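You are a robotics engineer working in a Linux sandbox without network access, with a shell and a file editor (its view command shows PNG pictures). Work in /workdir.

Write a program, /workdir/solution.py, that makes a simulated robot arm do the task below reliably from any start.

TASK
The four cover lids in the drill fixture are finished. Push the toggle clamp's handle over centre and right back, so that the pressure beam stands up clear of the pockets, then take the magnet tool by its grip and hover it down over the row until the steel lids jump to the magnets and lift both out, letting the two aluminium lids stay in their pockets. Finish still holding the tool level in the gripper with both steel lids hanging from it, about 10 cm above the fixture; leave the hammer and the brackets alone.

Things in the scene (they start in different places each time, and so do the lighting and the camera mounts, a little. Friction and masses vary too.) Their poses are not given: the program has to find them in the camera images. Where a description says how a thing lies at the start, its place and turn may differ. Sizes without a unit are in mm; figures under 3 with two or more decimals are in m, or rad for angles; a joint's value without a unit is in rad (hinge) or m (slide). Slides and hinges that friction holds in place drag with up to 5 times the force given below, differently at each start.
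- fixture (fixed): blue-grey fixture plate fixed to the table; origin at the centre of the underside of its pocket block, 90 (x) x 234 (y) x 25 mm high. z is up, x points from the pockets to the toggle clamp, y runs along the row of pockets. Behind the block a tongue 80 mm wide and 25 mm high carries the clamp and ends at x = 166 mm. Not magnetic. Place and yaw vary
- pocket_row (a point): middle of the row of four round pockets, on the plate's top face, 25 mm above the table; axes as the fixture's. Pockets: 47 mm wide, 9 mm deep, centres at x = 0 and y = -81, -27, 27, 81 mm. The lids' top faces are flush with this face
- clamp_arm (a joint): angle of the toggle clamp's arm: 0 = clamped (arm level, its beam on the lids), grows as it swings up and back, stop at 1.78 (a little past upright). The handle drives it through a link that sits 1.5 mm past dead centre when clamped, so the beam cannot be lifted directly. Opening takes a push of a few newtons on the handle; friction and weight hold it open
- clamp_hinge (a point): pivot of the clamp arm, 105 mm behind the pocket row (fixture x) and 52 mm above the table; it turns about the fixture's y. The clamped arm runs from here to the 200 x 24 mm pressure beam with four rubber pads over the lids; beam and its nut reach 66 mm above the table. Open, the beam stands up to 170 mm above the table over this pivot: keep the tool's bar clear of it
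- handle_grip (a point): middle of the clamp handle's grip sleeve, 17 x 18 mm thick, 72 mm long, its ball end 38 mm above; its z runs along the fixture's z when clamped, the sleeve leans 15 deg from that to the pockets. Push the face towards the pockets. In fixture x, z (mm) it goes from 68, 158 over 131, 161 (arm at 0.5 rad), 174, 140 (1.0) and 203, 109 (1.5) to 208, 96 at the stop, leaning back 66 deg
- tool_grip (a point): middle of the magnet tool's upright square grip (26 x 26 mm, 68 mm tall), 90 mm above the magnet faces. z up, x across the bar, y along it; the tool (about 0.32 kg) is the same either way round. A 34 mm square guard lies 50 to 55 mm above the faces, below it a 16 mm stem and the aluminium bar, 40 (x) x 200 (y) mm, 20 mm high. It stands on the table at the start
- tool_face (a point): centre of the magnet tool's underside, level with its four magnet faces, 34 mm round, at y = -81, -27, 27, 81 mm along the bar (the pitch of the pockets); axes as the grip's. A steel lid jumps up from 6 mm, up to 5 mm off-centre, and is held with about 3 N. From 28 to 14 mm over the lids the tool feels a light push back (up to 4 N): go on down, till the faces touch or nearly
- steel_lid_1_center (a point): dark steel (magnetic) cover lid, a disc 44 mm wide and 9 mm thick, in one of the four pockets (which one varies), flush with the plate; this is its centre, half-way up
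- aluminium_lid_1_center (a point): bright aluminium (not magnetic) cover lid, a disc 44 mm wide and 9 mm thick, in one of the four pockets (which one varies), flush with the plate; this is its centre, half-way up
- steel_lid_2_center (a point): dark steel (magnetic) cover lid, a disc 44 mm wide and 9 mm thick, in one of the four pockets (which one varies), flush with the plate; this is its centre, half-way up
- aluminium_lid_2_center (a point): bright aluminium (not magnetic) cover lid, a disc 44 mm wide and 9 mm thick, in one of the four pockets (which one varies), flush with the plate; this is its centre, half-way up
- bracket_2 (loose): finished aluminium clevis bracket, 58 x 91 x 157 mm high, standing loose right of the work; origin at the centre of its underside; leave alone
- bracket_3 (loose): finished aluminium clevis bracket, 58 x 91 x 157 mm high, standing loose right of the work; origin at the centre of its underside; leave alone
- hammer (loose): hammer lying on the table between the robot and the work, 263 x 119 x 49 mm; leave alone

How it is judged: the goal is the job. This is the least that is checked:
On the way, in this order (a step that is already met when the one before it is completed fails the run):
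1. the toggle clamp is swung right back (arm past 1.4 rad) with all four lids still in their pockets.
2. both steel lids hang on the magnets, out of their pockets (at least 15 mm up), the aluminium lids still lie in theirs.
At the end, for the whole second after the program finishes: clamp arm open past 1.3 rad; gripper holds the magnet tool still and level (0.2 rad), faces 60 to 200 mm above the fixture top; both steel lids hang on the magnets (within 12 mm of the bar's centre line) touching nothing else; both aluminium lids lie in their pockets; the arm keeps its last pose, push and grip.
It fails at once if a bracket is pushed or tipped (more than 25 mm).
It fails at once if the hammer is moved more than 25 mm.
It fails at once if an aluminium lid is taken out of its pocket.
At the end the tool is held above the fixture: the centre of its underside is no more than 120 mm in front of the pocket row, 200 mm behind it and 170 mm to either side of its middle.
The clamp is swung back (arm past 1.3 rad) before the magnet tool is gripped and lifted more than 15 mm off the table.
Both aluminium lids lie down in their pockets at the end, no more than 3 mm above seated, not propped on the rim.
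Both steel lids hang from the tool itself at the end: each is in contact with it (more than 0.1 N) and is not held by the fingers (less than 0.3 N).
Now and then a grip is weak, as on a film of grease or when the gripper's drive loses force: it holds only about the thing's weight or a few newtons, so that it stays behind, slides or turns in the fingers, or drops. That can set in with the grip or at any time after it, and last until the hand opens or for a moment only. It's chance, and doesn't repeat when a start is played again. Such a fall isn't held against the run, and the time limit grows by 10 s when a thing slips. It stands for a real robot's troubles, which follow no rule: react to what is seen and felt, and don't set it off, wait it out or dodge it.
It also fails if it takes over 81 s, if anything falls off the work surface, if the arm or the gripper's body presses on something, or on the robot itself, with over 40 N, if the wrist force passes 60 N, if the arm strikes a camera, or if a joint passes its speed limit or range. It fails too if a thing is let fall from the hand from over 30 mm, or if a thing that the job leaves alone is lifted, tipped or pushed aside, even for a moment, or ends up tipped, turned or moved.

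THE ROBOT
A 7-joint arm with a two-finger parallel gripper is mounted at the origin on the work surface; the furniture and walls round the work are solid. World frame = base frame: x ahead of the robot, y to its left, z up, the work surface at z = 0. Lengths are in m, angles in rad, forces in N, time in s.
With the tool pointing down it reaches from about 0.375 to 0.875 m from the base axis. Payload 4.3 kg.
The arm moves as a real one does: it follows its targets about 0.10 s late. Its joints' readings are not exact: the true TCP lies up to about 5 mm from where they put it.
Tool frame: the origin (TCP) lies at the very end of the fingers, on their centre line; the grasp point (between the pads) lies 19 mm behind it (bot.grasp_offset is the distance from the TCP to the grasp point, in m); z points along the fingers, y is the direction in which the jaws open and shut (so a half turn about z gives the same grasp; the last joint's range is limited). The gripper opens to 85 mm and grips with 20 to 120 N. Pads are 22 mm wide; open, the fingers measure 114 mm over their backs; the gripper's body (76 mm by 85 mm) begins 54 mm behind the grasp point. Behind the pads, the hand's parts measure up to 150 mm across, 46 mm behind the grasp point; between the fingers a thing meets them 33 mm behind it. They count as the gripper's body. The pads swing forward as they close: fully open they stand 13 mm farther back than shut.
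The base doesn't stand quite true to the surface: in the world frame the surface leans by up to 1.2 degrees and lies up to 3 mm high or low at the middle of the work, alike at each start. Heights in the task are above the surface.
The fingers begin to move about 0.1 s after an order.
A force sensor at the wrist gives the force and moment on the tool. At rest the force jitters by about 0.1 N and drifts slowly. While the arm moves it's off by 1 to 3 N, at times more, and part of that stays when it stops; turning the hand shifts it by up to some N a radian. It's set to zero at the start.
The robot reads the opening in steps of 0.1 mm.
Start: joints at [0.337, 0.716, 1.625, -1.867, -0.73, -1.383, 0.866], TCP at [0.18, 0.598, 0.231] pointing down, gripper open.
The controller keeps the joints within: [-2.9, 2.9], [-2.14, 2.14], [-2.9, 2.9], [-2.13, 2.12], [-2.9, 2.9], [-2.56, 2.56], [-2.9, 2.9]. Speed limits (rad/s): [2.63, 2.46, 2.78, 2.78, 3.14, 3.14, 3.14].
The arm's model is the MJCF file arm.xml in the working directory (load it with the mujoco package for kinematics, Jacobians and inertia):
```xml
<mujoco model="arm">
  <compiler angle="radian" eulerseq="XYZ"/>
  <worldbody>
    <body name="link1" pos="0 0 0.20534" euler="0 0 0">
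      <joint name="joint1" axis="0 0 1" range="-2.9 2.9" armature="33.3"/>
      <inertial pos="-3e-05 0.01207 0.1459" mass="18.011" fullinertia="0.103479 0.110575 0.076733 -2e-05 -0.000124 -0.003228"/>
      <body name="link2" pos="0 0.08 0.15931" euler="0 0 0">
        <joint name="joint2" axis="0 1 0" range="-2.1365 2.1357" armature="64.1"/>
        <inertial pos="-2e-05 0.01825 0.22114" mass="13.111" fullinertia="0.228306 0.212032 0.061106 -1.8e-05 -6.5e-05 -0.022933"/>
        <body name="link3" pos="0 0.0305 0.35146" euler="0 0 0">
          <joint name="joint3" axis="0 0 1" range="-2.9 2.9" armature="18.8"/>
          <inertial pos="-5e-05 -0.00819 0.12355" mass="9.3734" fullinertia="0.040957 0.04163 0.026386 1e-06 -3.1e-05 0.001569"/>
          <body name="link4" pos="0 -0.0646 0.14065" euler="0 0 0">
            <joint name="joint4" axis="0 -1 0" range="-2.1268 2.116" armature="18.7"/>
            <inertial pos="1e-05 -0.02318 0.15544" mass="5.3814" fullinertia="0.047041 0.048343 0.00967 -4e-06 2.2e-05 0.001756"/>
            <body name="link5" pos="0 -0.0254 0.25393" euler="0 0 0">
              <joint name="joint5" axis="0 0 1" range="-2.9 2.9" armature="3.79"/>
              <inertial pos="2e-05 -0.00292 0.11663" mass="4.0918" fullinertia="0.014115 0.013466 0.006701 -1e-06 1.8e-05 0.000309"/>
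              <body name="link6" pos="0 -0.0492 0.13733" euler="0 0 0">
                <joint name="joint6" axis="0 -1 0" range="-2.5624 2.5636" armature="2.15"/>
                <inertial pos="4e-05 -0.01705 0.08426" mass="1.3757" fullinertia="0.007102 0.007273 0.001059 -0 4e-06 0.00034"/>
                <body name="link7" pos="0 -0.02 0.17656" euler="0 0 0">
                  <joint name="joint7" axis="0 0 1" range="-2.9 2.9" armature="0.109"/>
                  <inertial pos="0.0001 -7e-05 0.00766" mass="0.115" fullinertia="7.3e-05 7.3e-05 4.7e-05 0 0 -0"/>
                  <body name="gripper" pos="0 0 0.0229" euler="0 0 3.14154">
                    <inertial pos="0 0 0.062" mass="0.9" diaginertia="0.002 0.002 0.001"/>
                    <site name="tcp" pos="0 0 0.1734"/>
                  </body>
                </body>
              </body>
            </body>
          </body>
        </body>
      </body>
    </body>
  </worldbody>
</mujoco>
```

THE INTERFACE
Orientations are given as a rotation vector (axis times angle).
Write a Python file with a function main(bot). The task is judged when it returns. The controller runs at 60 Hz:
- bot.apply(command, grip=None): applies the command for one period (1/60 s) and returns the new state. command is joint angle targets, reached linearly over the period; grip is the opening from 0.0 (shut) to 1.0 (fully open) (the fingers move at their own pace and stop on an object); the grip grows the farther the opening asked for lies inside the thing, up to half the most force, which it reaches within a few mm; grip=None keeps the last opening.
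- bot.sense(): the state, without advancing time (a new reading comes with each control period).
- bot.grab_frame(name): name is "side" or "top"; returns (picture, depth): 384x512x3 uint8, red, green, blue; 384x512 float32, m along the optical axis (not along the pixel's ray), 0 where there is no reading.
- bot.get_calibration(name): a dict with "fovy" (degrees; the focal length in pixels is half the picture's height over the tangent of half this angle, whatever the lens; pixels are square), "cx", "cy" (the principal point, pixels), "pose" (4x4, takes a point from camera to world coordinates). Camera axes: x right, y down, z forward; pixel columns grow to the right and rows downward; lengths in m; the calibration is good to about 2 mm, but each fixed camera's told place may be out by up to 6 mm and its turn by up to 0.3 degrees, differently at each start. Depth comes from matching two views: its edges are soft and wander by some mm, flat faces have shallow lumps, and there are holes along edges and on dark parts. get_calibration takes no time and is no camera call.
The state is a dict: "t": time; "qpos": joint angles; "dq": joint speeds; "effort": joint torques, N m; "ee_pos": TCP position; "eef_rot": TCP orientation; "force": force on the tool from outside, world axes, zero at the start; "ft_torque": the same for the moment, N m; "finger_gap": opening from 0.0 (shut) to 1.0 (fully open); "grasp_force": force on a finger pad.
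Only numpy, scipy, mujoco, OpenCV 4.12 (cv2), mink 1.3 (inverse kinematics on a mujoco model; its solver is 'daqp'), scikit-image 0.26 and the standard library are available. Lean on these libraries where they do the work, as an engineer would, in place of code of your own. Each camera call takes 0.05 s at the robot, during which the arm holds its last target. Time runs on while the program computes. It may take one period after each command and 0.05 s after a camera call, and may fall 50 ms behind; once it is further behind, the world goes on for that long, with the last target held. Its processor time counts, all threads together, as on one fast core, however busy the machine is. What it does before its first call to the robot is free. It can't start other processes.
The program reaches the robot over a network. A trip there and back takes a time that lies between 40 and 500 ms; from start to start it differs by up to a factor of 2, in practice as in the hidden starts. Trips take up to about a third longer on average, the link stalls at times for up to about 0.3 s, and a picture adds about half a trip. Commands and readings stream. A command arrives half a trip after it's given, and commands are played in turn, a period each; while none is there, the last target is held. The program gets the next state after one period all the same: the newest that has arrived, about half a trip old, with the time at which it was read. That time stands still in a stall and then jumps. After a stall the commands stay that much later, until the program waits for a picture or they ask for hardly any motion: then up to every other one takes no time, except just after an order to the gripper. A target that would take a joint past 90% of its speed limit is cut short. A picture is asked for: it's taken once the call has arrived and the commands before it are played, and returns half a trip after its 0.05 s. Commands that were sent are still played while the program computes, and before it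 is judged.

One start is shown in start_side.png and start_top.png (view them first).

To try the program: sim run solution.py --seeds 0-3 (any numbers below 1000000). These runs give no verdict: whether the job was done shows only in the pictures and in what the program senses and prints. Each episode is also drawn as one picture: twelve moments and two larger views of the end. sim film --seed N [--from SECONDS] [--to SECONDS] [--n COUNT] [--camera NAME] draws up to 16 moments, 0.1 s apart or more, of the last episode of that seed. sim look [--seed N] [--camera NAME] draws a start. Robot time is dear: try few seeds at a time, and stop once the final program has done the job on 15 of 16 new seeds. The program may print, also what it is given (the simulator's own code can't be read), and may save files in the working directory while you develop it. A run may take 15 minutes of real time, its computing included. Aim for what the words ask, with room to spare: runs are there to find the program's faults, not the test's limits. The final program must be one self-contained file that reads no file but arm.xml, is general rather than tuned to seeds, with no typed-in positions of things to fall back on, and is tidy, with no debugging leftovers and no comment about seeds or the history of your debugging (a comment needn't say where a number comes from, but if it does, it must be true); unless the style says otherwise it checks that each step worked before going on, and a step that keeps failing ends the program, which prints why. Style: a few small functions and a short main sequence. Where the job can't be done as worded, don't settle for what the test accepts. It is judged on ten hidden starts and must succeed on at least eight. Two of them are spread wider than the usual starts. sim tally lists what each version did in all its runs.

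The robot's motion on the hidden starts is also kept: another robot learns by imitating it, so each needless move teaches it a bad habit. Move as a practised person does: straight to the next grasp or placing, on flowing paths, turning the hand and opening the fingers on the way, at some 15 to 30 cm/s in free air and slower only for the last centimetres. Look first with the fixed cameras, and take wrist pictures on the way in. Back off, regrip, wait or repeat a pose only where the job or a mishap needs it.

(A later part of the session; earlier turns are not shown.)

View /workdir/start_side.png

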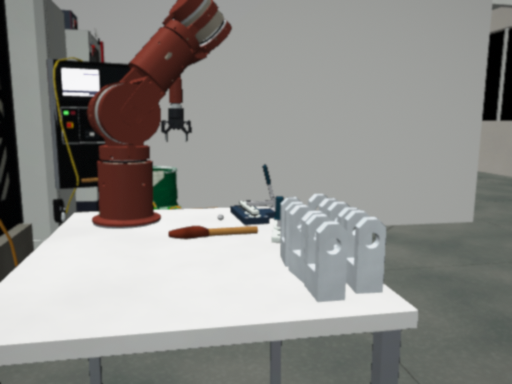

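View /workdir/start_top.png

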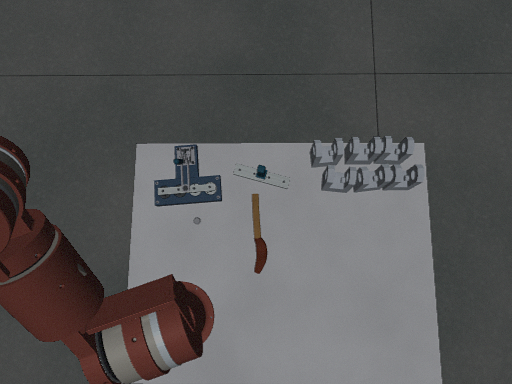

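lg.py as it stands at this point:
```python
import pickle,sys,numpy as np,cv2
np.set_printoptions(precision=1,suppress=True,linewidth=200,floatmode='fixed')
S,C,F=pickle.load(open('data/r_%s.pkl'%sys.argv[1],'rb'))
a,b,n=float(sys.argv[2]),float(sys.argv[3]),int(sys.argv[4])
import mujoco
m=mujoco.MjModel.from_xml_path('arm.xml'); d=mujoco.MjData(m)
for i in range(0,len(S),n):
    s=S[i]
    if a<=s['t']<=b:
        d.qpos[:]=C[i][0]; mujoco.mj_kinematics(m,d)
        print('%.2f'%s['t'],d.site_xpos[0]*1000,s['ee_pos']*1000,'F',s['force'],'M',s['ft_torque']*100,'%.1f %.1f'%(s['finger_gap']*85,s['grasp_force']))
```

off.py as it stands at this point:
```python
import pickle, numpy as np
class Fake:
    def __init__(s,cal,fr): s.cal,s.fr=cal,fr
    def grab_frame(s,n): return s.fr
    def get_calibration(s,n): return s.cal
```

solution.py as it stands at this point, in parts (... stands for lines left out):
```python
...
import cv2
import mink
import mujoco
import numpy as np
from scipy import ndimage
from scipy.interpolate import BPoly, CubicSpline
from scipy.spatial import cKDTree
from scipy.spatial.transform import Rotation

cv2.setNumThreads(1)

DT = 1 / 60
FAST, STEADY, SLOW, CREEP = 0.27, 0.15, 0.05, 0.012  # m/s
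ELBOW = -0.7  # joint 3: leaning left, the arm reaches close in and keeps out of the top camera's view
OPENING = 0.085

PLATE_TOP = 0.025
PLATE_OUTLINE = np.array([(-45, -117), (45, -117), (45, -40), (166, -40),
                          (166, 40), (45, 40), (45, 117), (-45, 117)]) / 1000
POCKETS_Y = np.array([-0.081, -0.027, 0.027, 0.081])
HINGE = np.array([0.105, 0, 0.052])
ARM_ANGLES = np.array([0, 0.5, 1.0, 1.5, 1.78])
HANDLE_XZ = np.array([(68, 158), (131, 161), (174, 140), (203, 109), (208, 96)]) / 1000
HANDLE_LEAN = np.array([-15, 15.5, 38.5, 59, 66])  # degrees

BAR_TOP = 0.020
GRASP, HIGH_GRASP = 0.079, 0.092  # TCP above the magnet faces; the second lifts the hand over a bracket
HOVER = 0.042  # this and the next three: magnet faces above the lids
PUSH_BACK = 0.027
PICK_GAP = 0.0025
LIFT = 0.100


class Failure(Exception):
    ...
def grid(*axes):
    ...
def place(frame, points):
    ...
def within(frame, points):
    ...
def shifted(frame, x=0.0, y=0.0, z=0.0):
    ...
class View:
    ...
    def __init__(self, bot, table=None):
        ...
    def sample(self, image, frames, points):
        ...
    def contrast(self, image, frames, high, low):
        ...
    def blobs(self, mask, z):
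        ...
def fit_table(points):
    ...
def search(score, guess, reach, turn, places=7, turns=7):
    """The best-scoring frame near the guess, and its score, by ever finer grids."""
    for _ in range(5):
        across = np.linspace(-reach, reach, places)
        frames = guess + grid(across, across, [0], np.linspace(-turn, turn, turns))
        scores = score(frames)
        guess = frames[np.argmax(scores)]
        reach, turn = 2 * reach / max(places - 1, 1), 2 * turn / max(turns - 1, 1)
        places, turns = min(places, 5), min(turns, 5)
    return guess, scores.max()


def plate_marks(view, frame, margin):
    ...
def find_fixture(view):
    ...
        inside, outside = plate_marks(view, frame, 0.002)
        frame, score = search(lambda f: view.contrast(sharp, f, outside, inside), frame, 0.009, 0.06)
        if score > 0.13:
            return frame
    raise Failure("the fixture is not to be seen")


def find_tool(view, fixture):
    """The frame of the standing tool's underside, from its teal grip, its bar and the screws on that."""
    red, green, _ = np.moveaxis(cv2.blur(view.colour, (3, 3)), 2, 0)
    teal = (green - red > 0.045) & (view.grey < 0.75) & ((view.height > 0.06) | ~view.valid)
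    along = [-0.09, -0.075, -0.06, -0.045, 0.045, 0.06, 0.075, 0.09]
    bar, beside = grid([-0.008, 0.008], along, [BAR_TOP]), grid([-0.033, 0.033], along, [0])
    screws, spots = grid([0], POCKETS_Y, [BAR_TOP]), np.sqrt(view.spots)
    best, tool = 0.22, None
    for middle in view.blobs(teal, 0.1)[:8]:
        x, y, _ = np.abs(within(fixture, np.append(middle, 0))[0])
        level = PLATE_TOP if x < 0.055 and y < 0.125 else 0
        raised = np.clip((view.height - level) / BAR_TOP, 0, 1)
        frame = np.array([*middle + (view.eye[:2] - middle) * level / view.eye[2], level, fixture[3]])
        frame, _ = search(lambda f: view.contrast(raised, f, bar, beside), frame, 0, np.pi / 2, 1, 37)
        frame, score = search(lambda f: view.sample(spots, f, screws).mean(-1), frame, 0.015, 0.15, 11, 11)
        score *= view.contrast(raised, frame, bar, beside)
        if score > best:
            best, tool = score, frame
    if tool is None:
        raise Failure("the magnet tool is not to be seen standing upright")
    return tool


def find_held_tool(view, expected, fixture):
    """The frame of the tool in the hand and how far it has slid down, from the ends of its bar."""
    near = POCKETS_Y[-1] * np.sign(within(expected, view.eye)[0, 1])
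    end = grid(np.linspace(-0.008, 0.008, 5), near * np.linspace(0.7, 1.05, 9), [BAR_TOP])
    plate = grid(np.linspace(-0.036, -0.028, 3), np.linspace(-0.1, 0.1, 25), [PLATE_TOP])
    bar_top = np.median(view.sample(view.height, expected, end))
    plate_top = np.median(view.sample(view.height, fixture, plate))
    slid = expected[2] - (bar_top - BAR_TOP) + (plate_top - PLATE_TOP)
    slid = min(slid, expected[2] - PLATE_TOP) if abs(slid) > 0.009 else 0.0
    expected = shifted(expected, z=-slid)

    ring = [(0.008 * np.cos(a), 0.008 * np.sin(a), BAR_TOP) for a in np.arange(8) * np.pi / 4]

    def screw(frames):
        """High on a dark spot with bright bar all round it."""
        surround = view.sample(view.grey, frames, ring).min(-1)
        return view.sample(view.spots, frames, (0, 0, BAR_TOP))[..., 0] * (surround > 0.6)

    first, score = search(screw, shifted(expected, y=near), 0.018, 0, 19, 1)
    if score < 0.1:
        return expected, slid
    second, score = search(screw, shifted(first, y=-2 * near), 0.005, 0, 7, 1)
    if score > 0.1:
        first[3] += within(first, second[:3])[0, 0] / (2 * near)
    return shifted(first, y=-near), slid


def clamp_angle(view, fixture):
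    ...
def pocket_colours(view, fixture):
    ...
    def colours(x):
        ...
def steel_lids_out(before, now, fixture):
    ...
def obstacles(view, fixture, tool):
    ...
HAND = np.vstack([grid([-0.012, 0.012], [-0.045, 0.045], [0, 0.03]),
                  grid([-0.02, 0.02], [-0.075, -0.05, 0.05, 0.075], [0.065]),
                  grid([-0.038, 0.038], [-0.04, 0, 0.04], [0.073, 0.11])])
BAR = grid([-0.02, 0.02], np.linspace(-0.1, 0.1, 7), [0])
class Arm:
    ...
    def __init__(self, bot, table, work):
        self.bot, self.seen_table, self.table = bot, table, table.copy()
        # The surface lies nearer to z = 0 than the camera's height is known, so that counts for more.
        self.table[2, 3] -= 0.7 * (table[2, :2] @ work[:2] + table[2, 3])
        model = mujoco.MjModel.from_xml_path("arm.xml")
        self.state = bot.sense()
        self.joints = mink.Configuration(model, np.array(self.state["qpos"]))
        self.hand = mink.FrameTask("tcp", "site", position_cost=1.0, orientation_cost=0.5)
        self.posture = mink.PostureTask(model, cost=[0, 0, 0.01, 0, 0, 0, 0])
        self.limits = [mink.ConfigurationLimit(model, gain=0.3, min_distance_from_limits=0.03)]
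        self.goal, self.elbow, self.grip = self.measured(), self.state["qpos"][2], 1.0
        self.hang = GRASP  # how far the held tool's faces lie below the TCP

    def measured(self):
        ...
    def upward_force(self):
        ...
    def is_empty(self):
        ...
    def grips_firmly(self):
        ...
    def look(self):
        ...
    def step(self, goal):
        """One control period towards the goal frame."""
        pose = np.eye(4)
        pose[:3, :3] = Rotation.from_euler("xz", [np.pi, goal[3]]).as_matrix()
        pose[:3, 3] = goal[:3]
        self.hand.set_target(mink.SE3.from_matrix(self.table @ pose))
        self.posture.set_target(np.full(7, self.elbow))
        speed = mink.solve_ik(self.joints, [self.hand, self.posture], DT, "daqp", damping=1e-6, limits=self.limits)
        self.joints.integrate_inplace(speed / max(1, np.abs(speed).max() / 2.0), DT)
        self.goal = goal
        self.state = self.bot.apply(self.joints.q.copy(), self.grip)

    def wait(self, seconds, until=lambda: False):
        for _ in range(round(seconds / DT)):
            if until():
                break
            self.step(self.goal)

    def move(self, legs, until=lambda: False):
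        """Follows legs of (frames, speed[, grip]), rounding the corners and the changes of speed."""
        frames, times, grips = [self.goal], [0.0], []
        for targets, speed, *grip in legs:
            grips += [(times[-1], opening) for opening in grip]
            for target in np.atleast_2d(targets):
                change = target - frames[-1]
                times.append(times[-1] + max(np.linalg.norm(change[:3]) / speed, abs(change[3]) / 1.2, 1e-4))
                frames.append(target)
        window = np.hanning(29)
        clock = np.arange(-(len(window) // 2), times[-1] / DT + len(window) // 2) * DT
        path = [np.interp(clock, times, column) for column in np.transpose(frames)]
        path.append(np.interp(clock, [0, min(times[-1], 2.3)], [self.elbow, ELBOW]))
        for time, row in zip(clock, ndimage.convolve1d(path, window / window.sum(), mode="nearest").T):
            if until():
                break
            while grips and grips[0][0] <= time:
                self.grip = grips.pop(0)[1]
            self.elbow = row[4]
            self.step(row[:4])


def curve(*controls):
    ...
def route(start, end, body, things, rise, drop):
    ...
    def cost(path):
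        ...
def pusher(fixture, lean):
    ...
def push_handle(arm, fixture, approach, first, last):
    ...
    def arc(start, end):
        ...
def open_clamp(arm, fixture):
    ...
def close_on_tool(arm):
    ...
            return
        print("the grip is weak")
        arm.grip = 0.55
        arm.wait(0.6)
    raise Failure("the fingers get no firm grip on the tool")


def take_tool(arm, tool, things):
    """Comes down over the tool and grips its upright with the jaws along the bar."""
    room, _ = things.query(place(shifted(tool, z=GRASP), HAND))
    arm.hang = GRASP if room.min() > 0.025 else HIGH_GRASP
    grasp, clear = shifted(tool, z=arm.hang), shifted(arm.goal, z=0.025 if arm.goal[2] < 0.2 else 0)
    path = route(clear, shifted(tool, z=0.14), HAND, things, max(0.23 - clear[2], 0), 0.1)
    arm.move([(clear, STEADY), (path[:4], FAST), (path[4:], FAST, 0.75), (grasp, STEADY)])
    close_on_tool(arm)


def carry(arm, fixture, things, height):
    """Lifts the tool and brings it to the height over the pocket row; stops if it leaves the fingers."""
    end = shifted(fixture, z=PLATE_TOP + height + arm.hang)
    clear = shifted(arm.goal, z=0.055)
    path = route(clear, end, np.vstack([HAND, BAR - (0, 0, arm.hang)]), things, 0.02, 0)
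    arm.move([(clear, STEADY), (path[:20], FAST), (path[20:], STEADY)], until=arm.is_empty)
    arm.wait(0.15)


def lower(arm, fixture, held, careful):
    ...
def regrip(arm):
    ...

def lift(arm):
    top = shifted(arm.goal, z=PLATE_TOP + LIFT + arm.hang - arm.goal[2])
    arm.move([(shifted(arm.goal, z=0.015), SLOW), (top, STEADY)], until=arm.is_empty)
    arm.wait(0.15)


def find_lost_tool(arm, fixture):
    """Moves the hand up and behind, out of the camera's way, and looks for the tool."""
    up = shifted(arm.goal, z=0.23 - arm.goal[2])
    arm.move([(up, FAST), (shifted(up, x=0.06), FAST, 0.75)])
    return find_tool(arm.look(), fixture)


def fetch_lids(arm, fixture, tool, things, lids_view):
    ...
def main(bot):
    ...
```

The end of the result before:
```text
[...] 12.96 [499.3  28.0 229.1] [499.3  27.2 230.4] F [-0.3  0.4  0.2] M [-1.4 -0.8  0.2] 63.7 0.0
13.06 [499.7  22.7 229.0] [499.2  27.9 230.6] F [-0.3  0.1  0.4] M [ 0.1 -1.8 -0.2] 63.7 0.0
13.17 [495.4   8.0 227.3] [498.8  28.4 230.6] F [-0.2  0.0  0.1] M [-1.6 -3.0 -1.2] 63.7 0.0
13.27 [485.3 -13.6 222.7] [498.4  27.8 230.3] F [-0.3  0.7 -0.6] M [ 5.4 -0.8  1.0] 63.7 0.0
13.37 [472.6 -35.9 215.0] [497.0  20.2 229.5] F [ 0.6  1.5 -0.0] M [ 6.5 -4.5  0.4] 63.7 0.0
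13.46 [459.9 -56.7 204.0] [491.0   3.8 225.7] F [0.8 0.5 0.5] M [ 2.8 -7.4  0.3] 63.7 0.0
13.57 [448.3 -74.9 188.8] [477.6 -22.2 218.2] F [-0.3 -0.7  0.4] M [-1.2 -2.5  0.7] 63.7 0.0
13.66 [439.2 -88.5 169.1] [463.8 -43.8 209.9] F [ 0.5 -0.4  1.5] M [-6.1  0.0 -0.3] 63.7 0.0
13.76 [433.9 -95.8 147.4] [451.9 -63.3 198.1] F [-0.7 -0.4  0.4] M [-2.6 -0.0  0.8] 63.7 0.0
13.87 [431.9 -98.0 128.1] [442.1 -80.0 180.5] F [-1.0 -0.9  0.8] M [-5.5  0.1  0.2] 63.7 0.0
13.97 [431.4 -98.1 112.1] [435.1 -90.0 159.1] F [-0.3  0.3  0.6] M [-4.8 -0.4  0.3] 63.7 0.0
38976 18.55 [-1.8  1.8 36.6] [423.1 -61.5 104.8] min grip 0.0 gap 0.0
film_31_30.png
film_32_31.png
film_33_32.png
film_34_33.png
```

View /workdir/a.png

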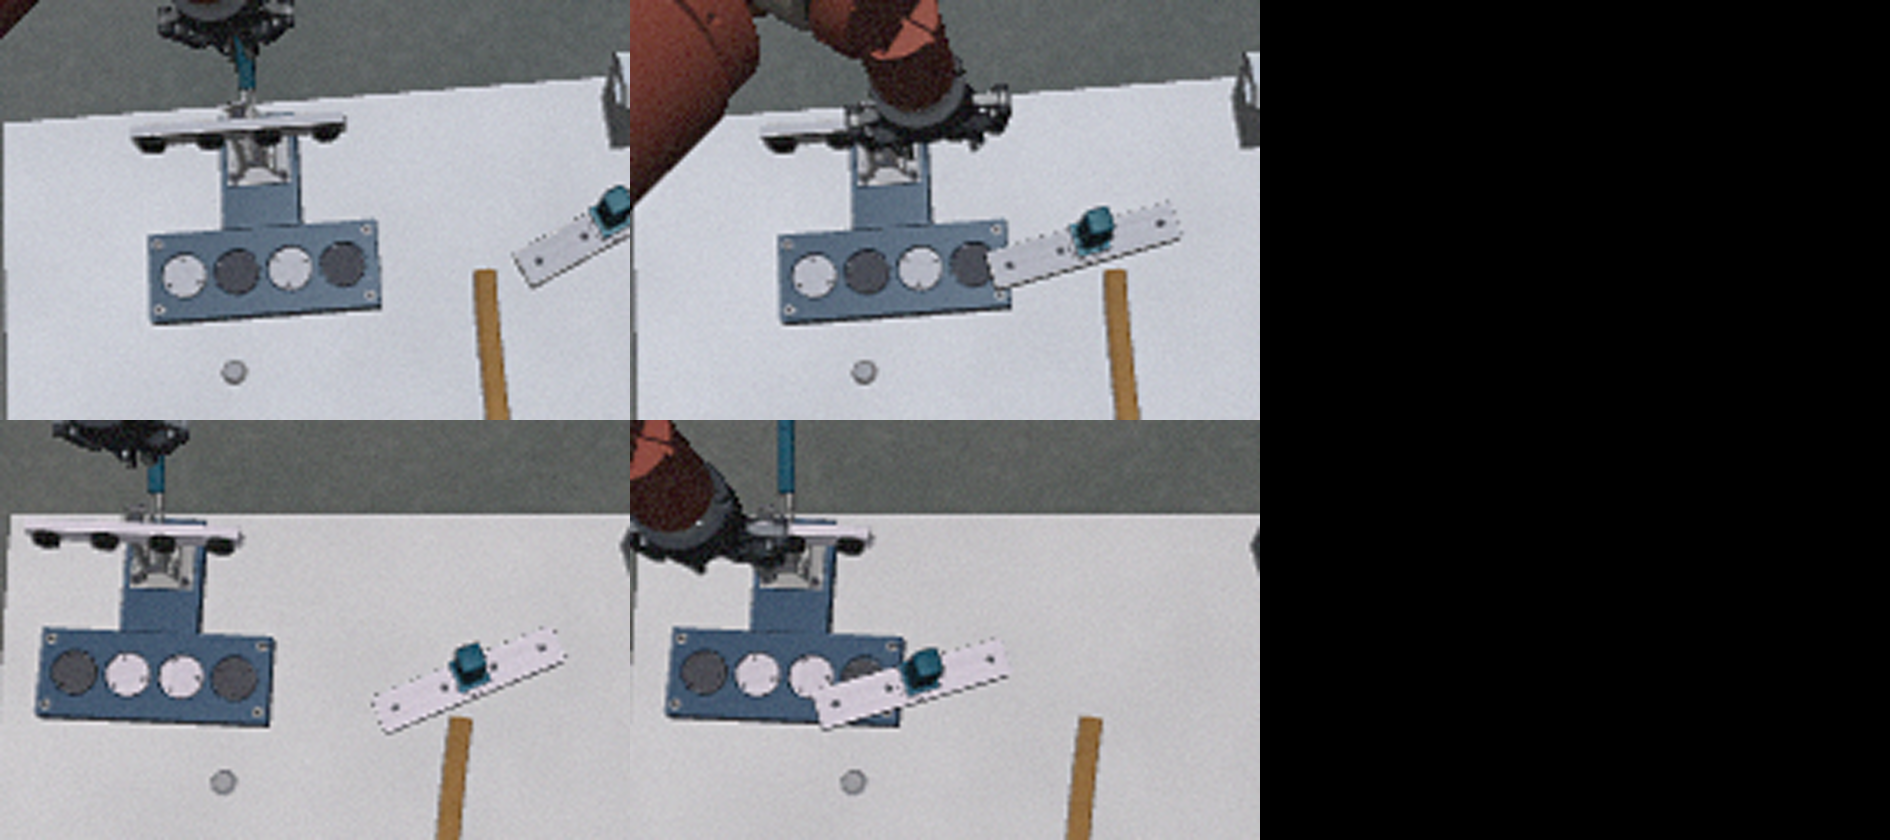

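```bash
cd /workdir; python lg.py 00762 9.1 9.9 2; python lg.py 38976 18.2 18.9 2
```

```text
9.11 [ 479.9 -320.0   75.5] [ 480.2 -320.2   76.1] F [ 0.6 -0.2  0.0] M [ 0.4 -0.2  3.9] 44.5 0.0
9.14 [ 479.9 -320.0   75.5] [ 480.2 -320.2   76.1] F [ 0.5 -0.2  0.1] M [-1.0 -0.5  3.8] 39.5 0.0
9.17 [ 479.9 -320.0   75.5] [ 480.1 -320.3   76.1] F [ 0.2  0.7 -0.1] M [0.9 0.2 0.5] 35.7 0.0
9.20 [ 479.9 -320.0   75.5] [ 480.2 -320.3   76.0] F [ 0.4  0.4 -0.1] M [-0.9 -0.3  2.8] 32.4 0.0
9.23 [ 479.9 -320.0   75.5] [ 480.1 -320.3   76.0] F [ 0.9 -0.7  1.2] M [-14.9  -4.4   2.3] 31.0 0.2
9.26 [ 479.9 -320.0   75.5] [ 480.1 -320.3   76.0] F [ 1.0 -1.2  1.6] M [-37.2 -11.0   0.6] 30.1 0.9
9.29 [ 479.9 -320.0   75.5] [ 480.1 -320.3   76.0] F [ 0.9 -1.5  1.5] M [-38.6  -8.6  -1.3] 28.9 0.9
9.32 [ 479.9 -320.0   75.5] [ 480.1 -320.3   76.0] F [ 0.9 -1.5  1.6] M [-36.1 -11.5  -0.2] 27.8 0.9
9.38 [ 479.9 -320.0   75.5] [ 480.1 -320.3   76.0] F [ 0.9 -1.4  1.5] M [-35.3 -10.3   0.5] 26.0 0.9
9.41 [ 479.9 -320.0   75.5] [ 480.1 -320.3   76.1] F [ 0.1  1.1 11.5] M [-29.6  -0.6  -3.7] 25.6 26.4
9.44 [ 479.9 -320.0   75.5] [ 480.1 -320.3   76.1] F [-1.1  3.3 25.1] M [ 7.8 19.0 -4.4] 25.2 57.3
9.47 [ 479.9 -320.0   75.5] [ 480.1 -320.3   76.1] F [-1.2  3.7 27.7] M [14.1 16.5 -3.5] 25.2 57.5
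9.51 [ 479.9 -320.0   75.5] [ 480.1 -320.3   76.1] F [-1.3  3.5 28.2] M [11.2 17.5 -2.6] 25.2 57.5
9.54 [ 479.9 -320.0   75.7] [ 480.1 -320.3   76.1] F [-1.2  3.4 28.4] M [10.6 17.4 -4.7] 25.2 57.5
9.57 [ 479.9 -320.0   76.2] [ 480.1 -320.3   76.1] F [-1.2  3.6 28.5] M [11.7 18.5 -4.4] 25.2 57.5
9.61 [ 479.9 -320.0   77.0] [ 480.1 -320.3   76.1] F [-1.2  3.6 28.4] M [12.0 17.0 -5.6] 25.2 57.5
9.64 [ 479.9 -320.0   78.5] [ 480.1 -320.3   76.1] F [-1.2  3.5 28.5] M [11.5 19.4 -2.4] 25.2 57.5
9.67 [ 480.0 -320.0   80.7] [ 480.1 -320.3   76.1] F [-1.2  3.5 28.5] M [12.5 17.6 -3.8] 25.2 57.5
9.70 [ 480.0 -320.1   83.5] [ 480.1 -320.3   76.1] F [-1.2  3.5 28.5] M [12.9 16.7 -4.9] 25.2 57.5
9.73 [ 480.1 -320.1   87.0] [ 480.1 -320.3   76.1] F [-1.2  3.5 28.5] M [13.7 17.8 -4.7] 25.2 57.5
9.77 [ 480.2 -320.2   91.1] [ 480.1 -320.3   76.1] F [-1.2  3.6 28.5] M [11.5 18.1 -4.1] 25.2 57.5
9.81 [ 480.2 -320.2   95.7] [ 480.1 -320.3   76.1] F [-1.2  3.5 28.6] M [10.7 18.0 -4.2] 25.2 57.5
9.84 [ 480.3 -320.3  100.5] [ 480.1 -320.3   76.1] F [-1.2  3.5 28.6] M [11.3 18.7 -3.4] 25.2 57.5
9.88 [ 480.4 -320.3  105.5] [ 480.1 -320.3   76.1] F [-1.2  3.4 28.3] M [11.0 16.9 -4.7] 25.2 57.5
18.20 [424.2 -61.9 104.8] [422.5 -62.0 105.0] F [ 0.2 -0.3 -0.3] M [ 0.1 -1.5  0.4] 49.4 0.0
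18.23 [424.2 -61.9 104.8] [422.6 -61.9 105.0] F [ 0.3 -0.3 -0.3] M [ 0.5 -2.3 -0.5] 45.7 0.0
18.25 [424.2 -61.9 104.8] [422.7 -61.9 105.0] F [ 0.2 -0.4 -0.3] M [-1.2 -1.8 -0.6] 41.9 0.0
18.30 [424.2 -61.9 104.8] [422.9 -61.8 105.0] F [ 0.4 -0.4 -0.1] M [-0.8 -3.8  1.0] 34.4 0.0
18.32 [424.2 -61.9 104.8] [422.9 -61.8 105.0] F [ 0.4 -0.4 -0.1] M [-0.9 -3.5 -0.6] 32.4 0.0
18.37 [424.2 -61.9 104.8] [423.0 -61.7 104.9] F [ 0.2 -0.4  0.0] M [-1.6  0.8  1.0] 30.6 0.0
18.39 [424.2 -61.9 104.8] [423.0 -61.7 104.9] F [ 0.3 -0.5 -0.0] M [ 1.1 -1.3 -0.7] 29.8 0.0
18.43 [424.2 -61.9 104.8] [423.0 -61.6 104.9] F [-0.0  2.3  2.2] M [48.6  2.4 -0.8] 28.7 1.2
18.45 [424.2 -61.9 104.8] [423.0 -61.6 104.8] F [0.3 2.0 2.6] M [53.2 -2.7 -0.8] 27.8 1.3
18.48 [424.2 -61.9 104.8] [423.0 -61.5 104.8] F [0.0 2.8 2.6] M [60.1 -0.5 -1.3] 26.6 1.4
18.53 [424.2 -61.9 104.8] [423.1 -61.5 104.8] F [-1.4  0.7 24.5] M [56.5 28.3 -2.8] 25.5 39.3
18.57 [424.2 -61.9 104.8] [423.1 -61.5 104.8] F [-1.6  1.6 33.2] M [83.6 39.6  1.4] 25.2 56.7
18.60 [424.2 -61.9 104.8] [423.1 -61.5 104.8] F [-1.6  1.8 33.9] M [82.6 41.3 -0.3] 25.2 56.7
18.63 [424.2 -61.9 104.9] [423.1 -61.5 104.8] F [-1.6  1.7 34.3] M [82.0 40.6 -0.2] 25.2 56.7
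18.65 [424.2 -61.9 105.2] [423.1 -61.5 104.8] F [-1.6  1.9 34.6] M [84.6 40.6 -2.3] 25.2 56.7
18.68 [424.2 -61.9 105.9] [423.1 -61.5 104.8] F [-1.6  1.8 34.4] M [82.6 40.5 -0.4] 25.2 56.7
18.73 [424.2 -61.9 107.1] [423.1 -61.5 104.8] F [-1.6  1.8 34.5] M [86.0 40.9 -0.1] 25.2 56.7
18.77 [424.2 -62.0 108.9] [423.1 -61.5 104.8] F [-1.6  1.8 34.5] M [83.6 40.9 -2.4] 25.2 56.7
18.80 [424.3 -62.0 111.4] [423.1 -61.5 104.8] F [-1.6  1.8 34.4] M [85.9 42.1  0.4] 25.2 56.7
18.83 [424.3 -62.0 114.6] [423.1 -61.5 104.8] F [-1.6  1.9 34.4] M [83.9 39.7  0.7] 25.2 56.7
18.86 [424.4 -62.1 118.4] [423.1 -61.5 104.8] F [-1.7  1.2 32.0] M [74.7 42.9  1.1] 25.2 56.8
18.89 [424.5 -62.1 122.7] [423.1 -61.5 104.9] F [-2.2 -2.5 14.5] M [-3.3 48.6  1.5] 25.2 57.8
```

```bash
cd /workdir; python - <<'E'
s=open('solution.py').read()
a=s.index("def find_tool("); b=s.index("def find_held_tool(")
s=s[:a]+'''def fit_tool(view, middle, yaw):
    """Fits the tool to a grip seen at middle: its underside's frame, its bar's tilt and the fit's score."""
    along = np.array([-0.085, -0.07, -0.055, -0.04, 0.04, 0.055, 0.07, 0.085])
    bar, beside = grid([-0.007, 0.007], along, [BAR_TOP]), grid([-0.033, 0.033], along, [0])

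    def raised(frames):
        step = view.sample(view.height, frames, bar) - view.sample(view.height, frames, beside)
        return np.clip(step / BAR_TOP, 0, 1).mean(-1)

    frame, _ = search(raised, np.array([*middle, 0, yaw]), 0, np.pi / 2, 1, 37)
    slope, top = np.polyfit(bar[:, 1], view.sample(view.height, frame, bar), 1)
    level = top - BAR_TOP if top - BAR_TOP > 0.008 else 0.0
    tilt = np.arctan(slope) if level and abs(slope) > 0.06 else 0.0
    frame[:3] += (*(view.eye[:2] - middle) * level / view.eye[2], level)
    frame = shifted(frame, y=0.1 * np.sin(tilt))
    screws, spots = Rotation.from_euler("x", tilt).apply(grid([0], POCKETS_Y, [BAR_TOP])), np.sqrt(view.spots)
    frame, score = search(lambda f: view.sample(spots, f, screws).mean(-1), frame, 0.018, 0.15, 13, 11)
    return frame, tilt, score * raised(frame)


def find_tool(view, fixture):
    """The tool's frame and tilt (dropped, it may lean on the plate), from its teal grip, bar and screws."""
    red, green, _ = np.moveaxis(cv2.blur(view.colour, (3, 3)), 2, 0)
    teal = (green - red > 0.045) & (view.grey < 0.75) & ((view.height > 0.06) | ~view.valid)
    fits = [fit_tool(view, middle, fixture[3]) for middle in view.blobs(teal, 0.1)[:8]]
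    frame, tilt, score = max(fits, key=lambda fit: fit[2], default=(None, 0, 0))
    if score < 0.25:
        raise Failure("the magnet tool is not to be seen standing upright")
    return frame, tilt


'''+s[b:]
s=s.replace("GRASP, HIGH_GRASP = 0.079, 0.092","GRASP, HIGH_GRASP = 0.082, 0.094")
s=s.replace('''self.goal, self.elbow, self.grip = self.measured(), self.state["qpos"][2], 1.0''','''self.goal, self.tilt, self.elbow, self.grip = self.measured(), 0.0, self.state["qpos"][2], 1.0''')
s=s.replace("[np.pi, goal[3]]","[np.pi + self.tilt, goal[3]]")
s=s.replace('''def move(self, legs, until=lambda: False):
        """Follows legs of (frames, speed[, grip]), rounding the corners and the changes of speed."""''','''def move(self, legs, until=lambda: False, tilt=0.0):
        """Follows legs of (frames, speed[, grip]) with rounded corners, tilting about x on the way."""''')
s=s.replace('''ELBOW]))
''','''ELBOW]))
        path.append(np.interp(clock / times[-1], [0.3, 0.6], [self.tilt, tilt]))
''').replace("self.elbow = row[4]","self.elbow, self.tilt = row[4:]")
a=s.index("def take_tool("); b=s.index("def carry(")
s=s[:a]+'''def take_tool(arm, tool, tilt, things):
    """Comes down over the tool and grips its upright with the jaws along the bar."""
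    def above(height):
        return shifted(tool, y=-height * np.sin(tilt), z=height * np.cos(tilt))

    room, _ = things.query(place(above(GRASP), HAND))
    arm.hang = GRASP if room.min() > 0.025 and not tilt else HIGH_GRASP
    clear = shifted(arm.goal, z=0.025 if arm.goal[2] < 0.2 else 0)
    path = route(clear, above(0.14), HAND, things, max(0.23 - clear[2], 0), 0.1)
    arm.move([(clear, STEADY), (path[:4], FAST), (path[4:], FAST, 0.75), (above(arm.hang), STEADY)], tilt=tilt)
    close_on_tool(arm)


'''+s[b:]
a=s.index("def find_lost_tool(")
s=s[:a]+'''def retake_tool(arm, fixture, things, been_down):
    """Finds the lost tool and brings it back over the row; returns whether lids may hang on it."""
    print("the tool has left the fingers")
    arm.grip = 0.75
    arm.wait(0.2)
    up = shifted(arm.goal, z=0.23 - arm.goal[2])
    arm.move([([up, shifted(up, x=0.06)], FAST)])
    tool, tilt = find_tool(arm.look(), fixture)
    been_down = been_down or tool[2] > 0
    take_tool(arm, tool, tilt, things)
    carry(arm, fixture, things, LIFT if been_down else HOVER)
    return been_down


def pick_lids(arm, fixture, things, lids_view):
    """From over the row: lifts the steel lids out, taking the tool afresh whenever it has slipped."""
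    been_down = False
    for _ in range(7):
        if not arm.is_empty():
            view = arm.look()
            held, slid = find_held_tool(view, shifted(arm.measured(), z=-arm.hang), fixture)
        if arm.is_empty() or held[2] < PLATE_TOP + 0.006:
            been_down = retake_tool(arm, fixture, things, been_down)
            continue
        arm.hang += slid
        turned = been_down and abs(within(fixture, held[:3])[0, 0]) > 0.015
        slipped = slid > 0 or turned or not arm.grips_firmly()
        if been_down and not slipped and steel_lids_out(lids_view, view, fixture):
            return
        if been_down or slipped:
            print("the tool has slipped" if slipped else "a steel lid is still in its pocket")
        lower(arm, fixture, held, careful=been_down or slipped)
        been_down = True
        if arm.is_empty():
            continue
        if slipped or not arm.grips_firmly():
            regrip(arm)
        lift(arm)
    raise Failure("the steel lids do not come out on the tool")


def main(bot):
    try:
        view = View(bot)
        fixture = find_fixture(view)
        tool, tilt = find_tool(view, fixture)
        things = obstacles(view, fixture, tool)
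        arm = Arm(bot, view.table, fixture)
        lids_view = open_clamp(arm, fixture)
        take_tool(arm, tool, tilt, things)
        carry(arm, fixture, things, HOVER)
        pick_lids(arm, fixture, things, lids_view)
        print("done: the tool is held over the fixture and both steel lids are out of their pockets")
    except Failure as reason:
        print("stopped:", reason)
'''
open('solution.py','w').write(s)
E
cat > t5.py <<'E'
from off import *; import solution as S, glob
np.set_printoptions(precision=3,suppress=True,linewidth=200)
ft=S.fit_tool
def g(*a):
    r=ft(*a); L.append(round(float(r[2]),2)); return r
S.fit_tool=g
for a in sorted(glob.glob('data/r_*')):
    St,C,F=pickle.load(open(a,'rb')); F=[f for f in F if f[0]=='top']
    v=S.View(Fake(F[0][3],F[0][2])); f=S.find_fixture(v)
    for k in ([0,1,2] if a[7:12] in '26395 26722 61773' else [0,1,3] if a[7:12]=='38976' else [0]):
        L=[]
        try: r=S.find_tool(S.View(Fake(F[k][3],F[k][2]),v.table),f)
        except S.Failure: r=None
        print(a[7:12],k,r,L)
E
python t5.py
```

```text
00762 0 (array([ 0.479, -0.319,  0.   ,  0.241]), 0.0) [0.52, 0.25]
06908 0 (array([ 0.549, -0.403,  0.   ,  0.215]), 0.0) [0.41, 0.18]
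26395 0 (array([ 0.452, -0.438,  0.   ,  0.428]), 0.0) [0.49, 0.36]
26395 1 (array([ 0.452, -0.438,  0.   ,  0.425]), 0.0) [0.48, 0.23]
26395 2 (array([ 0.44 , -0.277,  0.01 ,  0.229]), np.float64(0.1497635995488544)) [0.55]
26722 0 (array([ 0.433, -0.286,  0.   ,  0.391]), 0.0) [0.52, 0.2, 0.25, 0.21]
26722 1 (array([ 0.433, -0.286,  0.   ,  0.39 ]), 0.0) [0.52, 0.29]
26722 2 (array([ 0.426, -0.093,  0.012,  0.35 ]), np.float64(0.27777326304705524)) [0.24, 0.53]
34116 0 (array([ 0.526, -0.305,  0.   ,  0.351]), 0.0) [0.44, 0.32]
38976 0 (array([ 0.433, -0.434,  0.   , -0.173]), 0.0) [0.46, 0.3]
38976 1 (array([ 0.433, -0.434,  0.   , -0.173]), 0.0) [0.48, 0.35, 0.09]
38976 3 (array([ 0.609, -0.076,  0.   , -1.234]), 0.0) [0.18, 0.29, 0.14]
39062 0 (array([ 0.44 , -0.345,  0.   , -0.254]), 0.0) [0.47, 0.34]
44585 0 (array([ 0.504, -0.358,  0.   , -0.19 ]), 0.0) [0.55, 0.26]
44885 0 (array([ 0.532, -0.401,  0.   , -0.103]), 0.0) [0.48, 0.2]
45729 0 (array([ 0.502, -0.382,  0.   ,  0.42 ]), 0.0) [0.45, 0.17]
48522 0 (array([ 0.406, -0.406,  0.   ,  0.362]), 0.0) [0.55, 0.28]
52913 0 (array([ 0.473, -0.323,  0.   ,  0.044]), 0.0) [0.47, 0.28]
55348 0 (array([ 0.492, -0.366,  0.   ,  0.291]), 0.0) [0.51, 0.3]
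61773 0 (array([ 0.404, -0.379,  0.   , -0.445]), 0.0) [0.48, 0.3]
61773 1 (array([ 0.404, -0.379,  0.   , -0.445]), 0.0) [0.47, 0.22]
61773 2 (array([ 0.404, -0.38 ,  0.   , -0.439]), 0.0) [0.42, 0.09]
66023 0 (array([ 0.429, -0.463,  0.   , -0.44 ]), 0.0) [0.48, 0.37]
66879 0 (array([ 0.515, -0.317,  0.   ,  0.158]), 0.0) [0.44, 0.33]
70725 0 (array([ 0.356, -0.446,  0.   ,  0.192]), 0.0) [0.39, 0.33]
71590 0 (array([ 0.475, -0.455,  0.   , -0.081]), 0.0) [0.53, 0.29]
77813 0 (array([ 0.392, -0.432,  0.   , -0.033]), 0.0) [0.56, 0.23]
78195 0 (array([ 0.437, -0.362,  0.   , -0.534]), 0.0) [0.5, 0.33]
83931 0 (array([ 0.569, -0.335,  0.   ,  0.023]), 0.0) [0.44, 0.21]
93636 0 (array([ 0.408, -0.442,  0.   ,  0.019]), 0.0) [0.51, 0.32]
```

```bash
cd /workdir; cat > t6.py <<'E'
from off import *; import solution as S, cv2
St,C,F=pickle.load(open('data/r_38976.pkl','rb'))
v=S.View(Fake(F[0][3],F[0][2])); f=S.find_fixture(v); view=S.View(Fake(F[3][3],F[3][2]),v.table)
red, green, _ = np.moveaxis(cv2.blur(view.colour, (3, 3)), 2, 0)
teal = (green - red > 0.045) & (view.grey < 0.75) & ((view.height > 0.06) | ~view.valid)
for m in view.blobs(teal,.1): print(m,S.fit_tool(view,m,f[3]))
s=np.s_[110:230,140:270]
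h=cv2.applyColorMap(np.clip(view.height/.15*255,0,255).astype(np.uint8),cv2.COLORMAP_TURBO)
cv2.imwrite('a.png',cv2.resize(np.hstack([F[3][2][0][s][...,::-1],np.dstack([teal*255]*3).astype(np.uint8)[s],h[s]]),None,fx=4,fy=4,interpolation=0))
E
python t6.py
```

View /workdir/a.png

```text
[ 0.43507154 -0.0670496 ] (array([ 0.44060521,  0.0020719 ,  0.175791  , -0.45041539]), np.float64(1.1849828818996297), np.float32(0.17755334))
[ 0.62927772 -0.07290194] (array([ 0.60921522, -0.07627694,  0.        , -1.23378494]), 0.0, np.float32(0.28587565))
[-0.12787911 -0.00082954] (array([-0.0879728 , -0.00593947,  0.36846342,  0.1554867 ]), np.float64(0.700694434039707), np.float32(0.13692087))
```

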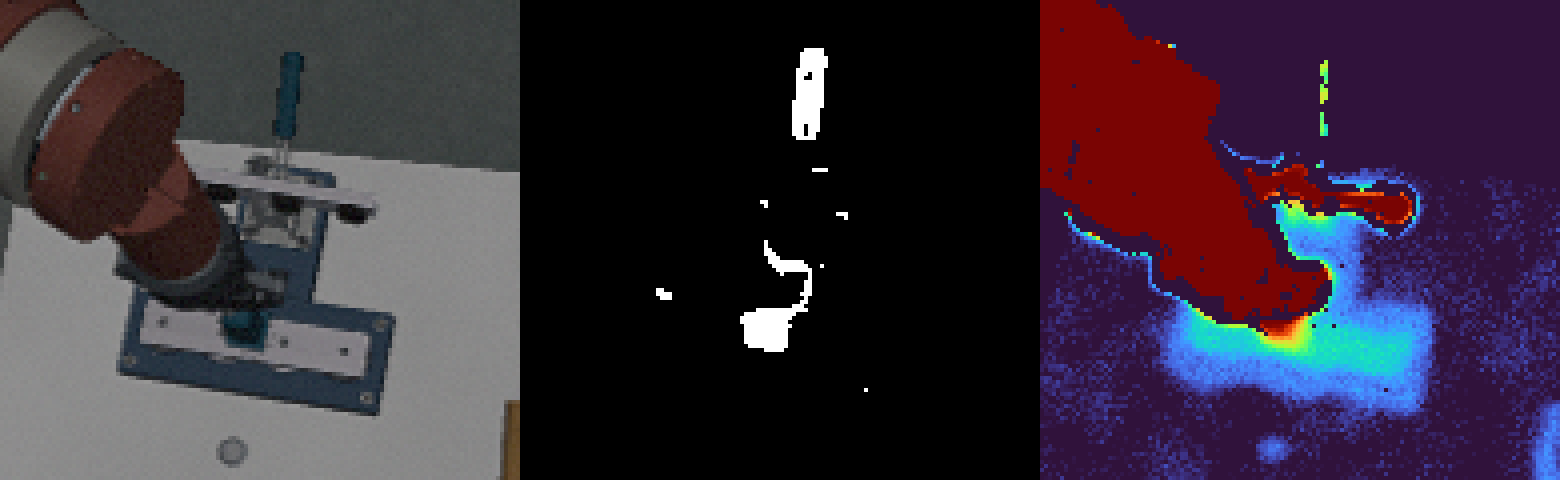

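```bash
cd /workdir; python - <<'E'
s=open('solution.py').read()
s=s.replace('''        step = view.sample(view.height, frames, bar) - view.sample(view.height, frames, beside)
        return np.clip(step / BAR_TOP, 0, 1).mean(-1)
''','''        step = view.sample(view.height, frames, bar) - view.sample(view.height, frames, beside)
        return (np.clip(step / 0.012, 0, 1) * (view.sample(view.grey, frames, bar) > 0.65)).mean(-1)
''')
s=s.replace("frame, _ = search(raised, np.array([*middle, 0, yaw]), 0, np.pi / 2, 1, 37)","frame, _ = search(raised, np.array([*middle, 0, yaw]), 0.005, np.pi / 2, 3, 37)")
s=s.replace("reach, turn = 2 * reach / max(places - 1, 1), 2 * turn","reach, turn = 2 * reach / max(places - 1, 4), 2 * turn")
s=s.replace('''    slope, top = np.polyfit(bar[:, 1], view.sample(view.height, frame, bar), 1)
''','''    slope, top = siegelslopes(view.sample(view.height, frame, bar), bar[:, 1])
''')
s=s.replace("from scipy.spatial.transform import Rotation\n","from scipy.spatial.transform import Rotation\nfrom scipy.stats import siegelslopes\n")
s=s.replace('''    fits = [fit_tool(view, middle, fixture[3]) for middle in view.blobs(teal, 0.1)[:8]]
''','''    x, y, _ = np.moveaxis(within(fixture, view.at_height(0.1).reshape(-1, 3)), 1, 0)
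    fits = [fit_tool(view, middle, fixture[3]) for middle in view.blobs(teal, 0.1)[:8]]
''') if 0 else s.replace('''    fits = [fit_tool(view, middle, fixture[3]) for middle in view.blobs(teal, 0.1)[:8]]
''','''    middles = view.blobs(cv2.morphologyEx(teal.astype(np.uint8), cv2.MORPH_OPEN, np.ones((3, 3))), 0.1)
    handle = shifted(fixture, x=0.11)[:2]
    fits = [fit_tool(view, m, fixture[3]) for m in middles[:8] if np.linalg.norm(m - handle) > 0.055]
''')
s=s.replace('''    up = shifted(arm.goal, z=0.23 - arm.goal[2])
    arm.move([([up, shifted(up, x=0.06)], FAST)])''','''    up = shifted(arm.goal, z=0.24 - arm.goal[2])
    arm.move([([up, shifted(up, x=0.1, y=0.03)], FAST)])''')
open('solution.py','w').write(s)
E
python t5.py
```

```text
00762 0 (array([ 0.479, -0.319,  0.   ,  0.239]), 0.0) [0.56]
06908 0 (array([ 0.549, -0.403,  0.   ,  0.214]), 0.0) [0.47]
26395 0 (array([ 0.452, -0.438,  0.   ,  0.428]), 0.0) [0.53, 0.53]
26395 1 (array([ 0.452, -0.438,  0.   ,  0.428]), 0.0) [0.54, 0.14]
26395 2 (array([ 0.441, -0.276,  0.009,  0.237]), np.float64(0.17140950668861527)) [0.53]
26722 0 (array([ 0.433, -0.286,  0.   ,  0.394]), 0.0) [0.6]
26722 1 (array([ 0.433, -0.286,  0.   ,  0.389]), 0.0) [0.59, 0.1]
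26722 2 (array([ 0.425, -0.094,  0.017,  0.344]), np.float64(0.2564571357095324)) [0.09, 0.55]
34116 0 (array([ 0.525, -0.305,  0.   ,  0.351]), 0.0) [0.54]
38976 0 (array([ 0.433, -0.434,  0.   , -0.172]), 0.0) [0.51]
38976 1 (array([ 0.433, -0.434,  0.   , -0.172]), 0.0) [0.54, 0.1]
38976 3 (array([ 0.423, -0.061,  0.025, -0.066]), 0.0) [0.05, 0.37, 0.03]
39062 0 (array([ 0.44 , -0.345,  0.   , -0.252]), 0.0) [0.52]
44585 0 (array([ 0.504, -0.358,  0.   , -0.186]), 0.0) [0.61]
44885 0 (array([ 0.532, -0.402,  0.   , -0.103]), 0.0) [0.53]
45729 0 (array([ 0.502, -0.382,  0.   ,  0.423]), 0.0) [0.51]
48522 0 (array([ 0.406, -0.406,  0.   ,  0.364]), 0.0) [0.6]
52913 0 (array([ 0.473, -0.323,  0.   ,  0.043]), 0.0) [0.53]
55348 0 (array([ 0.492, -0.366,  0.   ,  0.288]), 0.0) [0.57]
61773 0 (array([ 0.404, -0.379,  0.   , -0.446]), 0.0) [0.55]
61773 1 (array([ 0.404, -0.379,  0.   , -0.444]), 0.0) [0.54]
61773 2 (array([ 0.403, -0.38 ,  0.   , -0.441]), 0.0) [0.52, 0.18]
66023 0 (array([ 0.429, -0.463,  0.   , -0.439]), 0.0) [0.56]
66879 0 (array([ 0.515, -0.317,  0.   ,  0.161]), 0.0) [0.51]
70725 0 (array([ 0.356, -0.446,  0.   ,  0.195]), 0.0) [0.51]
71590 0 (array([ 0.475, -0.455,  0.   , -0.081]), 0.0) [0.6]
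77813 0 (array([ 0.392, -0.431,  0.   , -0.034]), 0.0) [0.59]
78195 0 (array([ 0.437, -0.362,  0.   , -0.53 ]), 0.0) [0.56]
83931 0 (array([ 0.569, -0.335,  0.   ,  0.021]), 0.0) [0.49]
93636 0 (array([ 0.408, -0.442,  0.   ,  0.019]), 0.0) [0.56]
```

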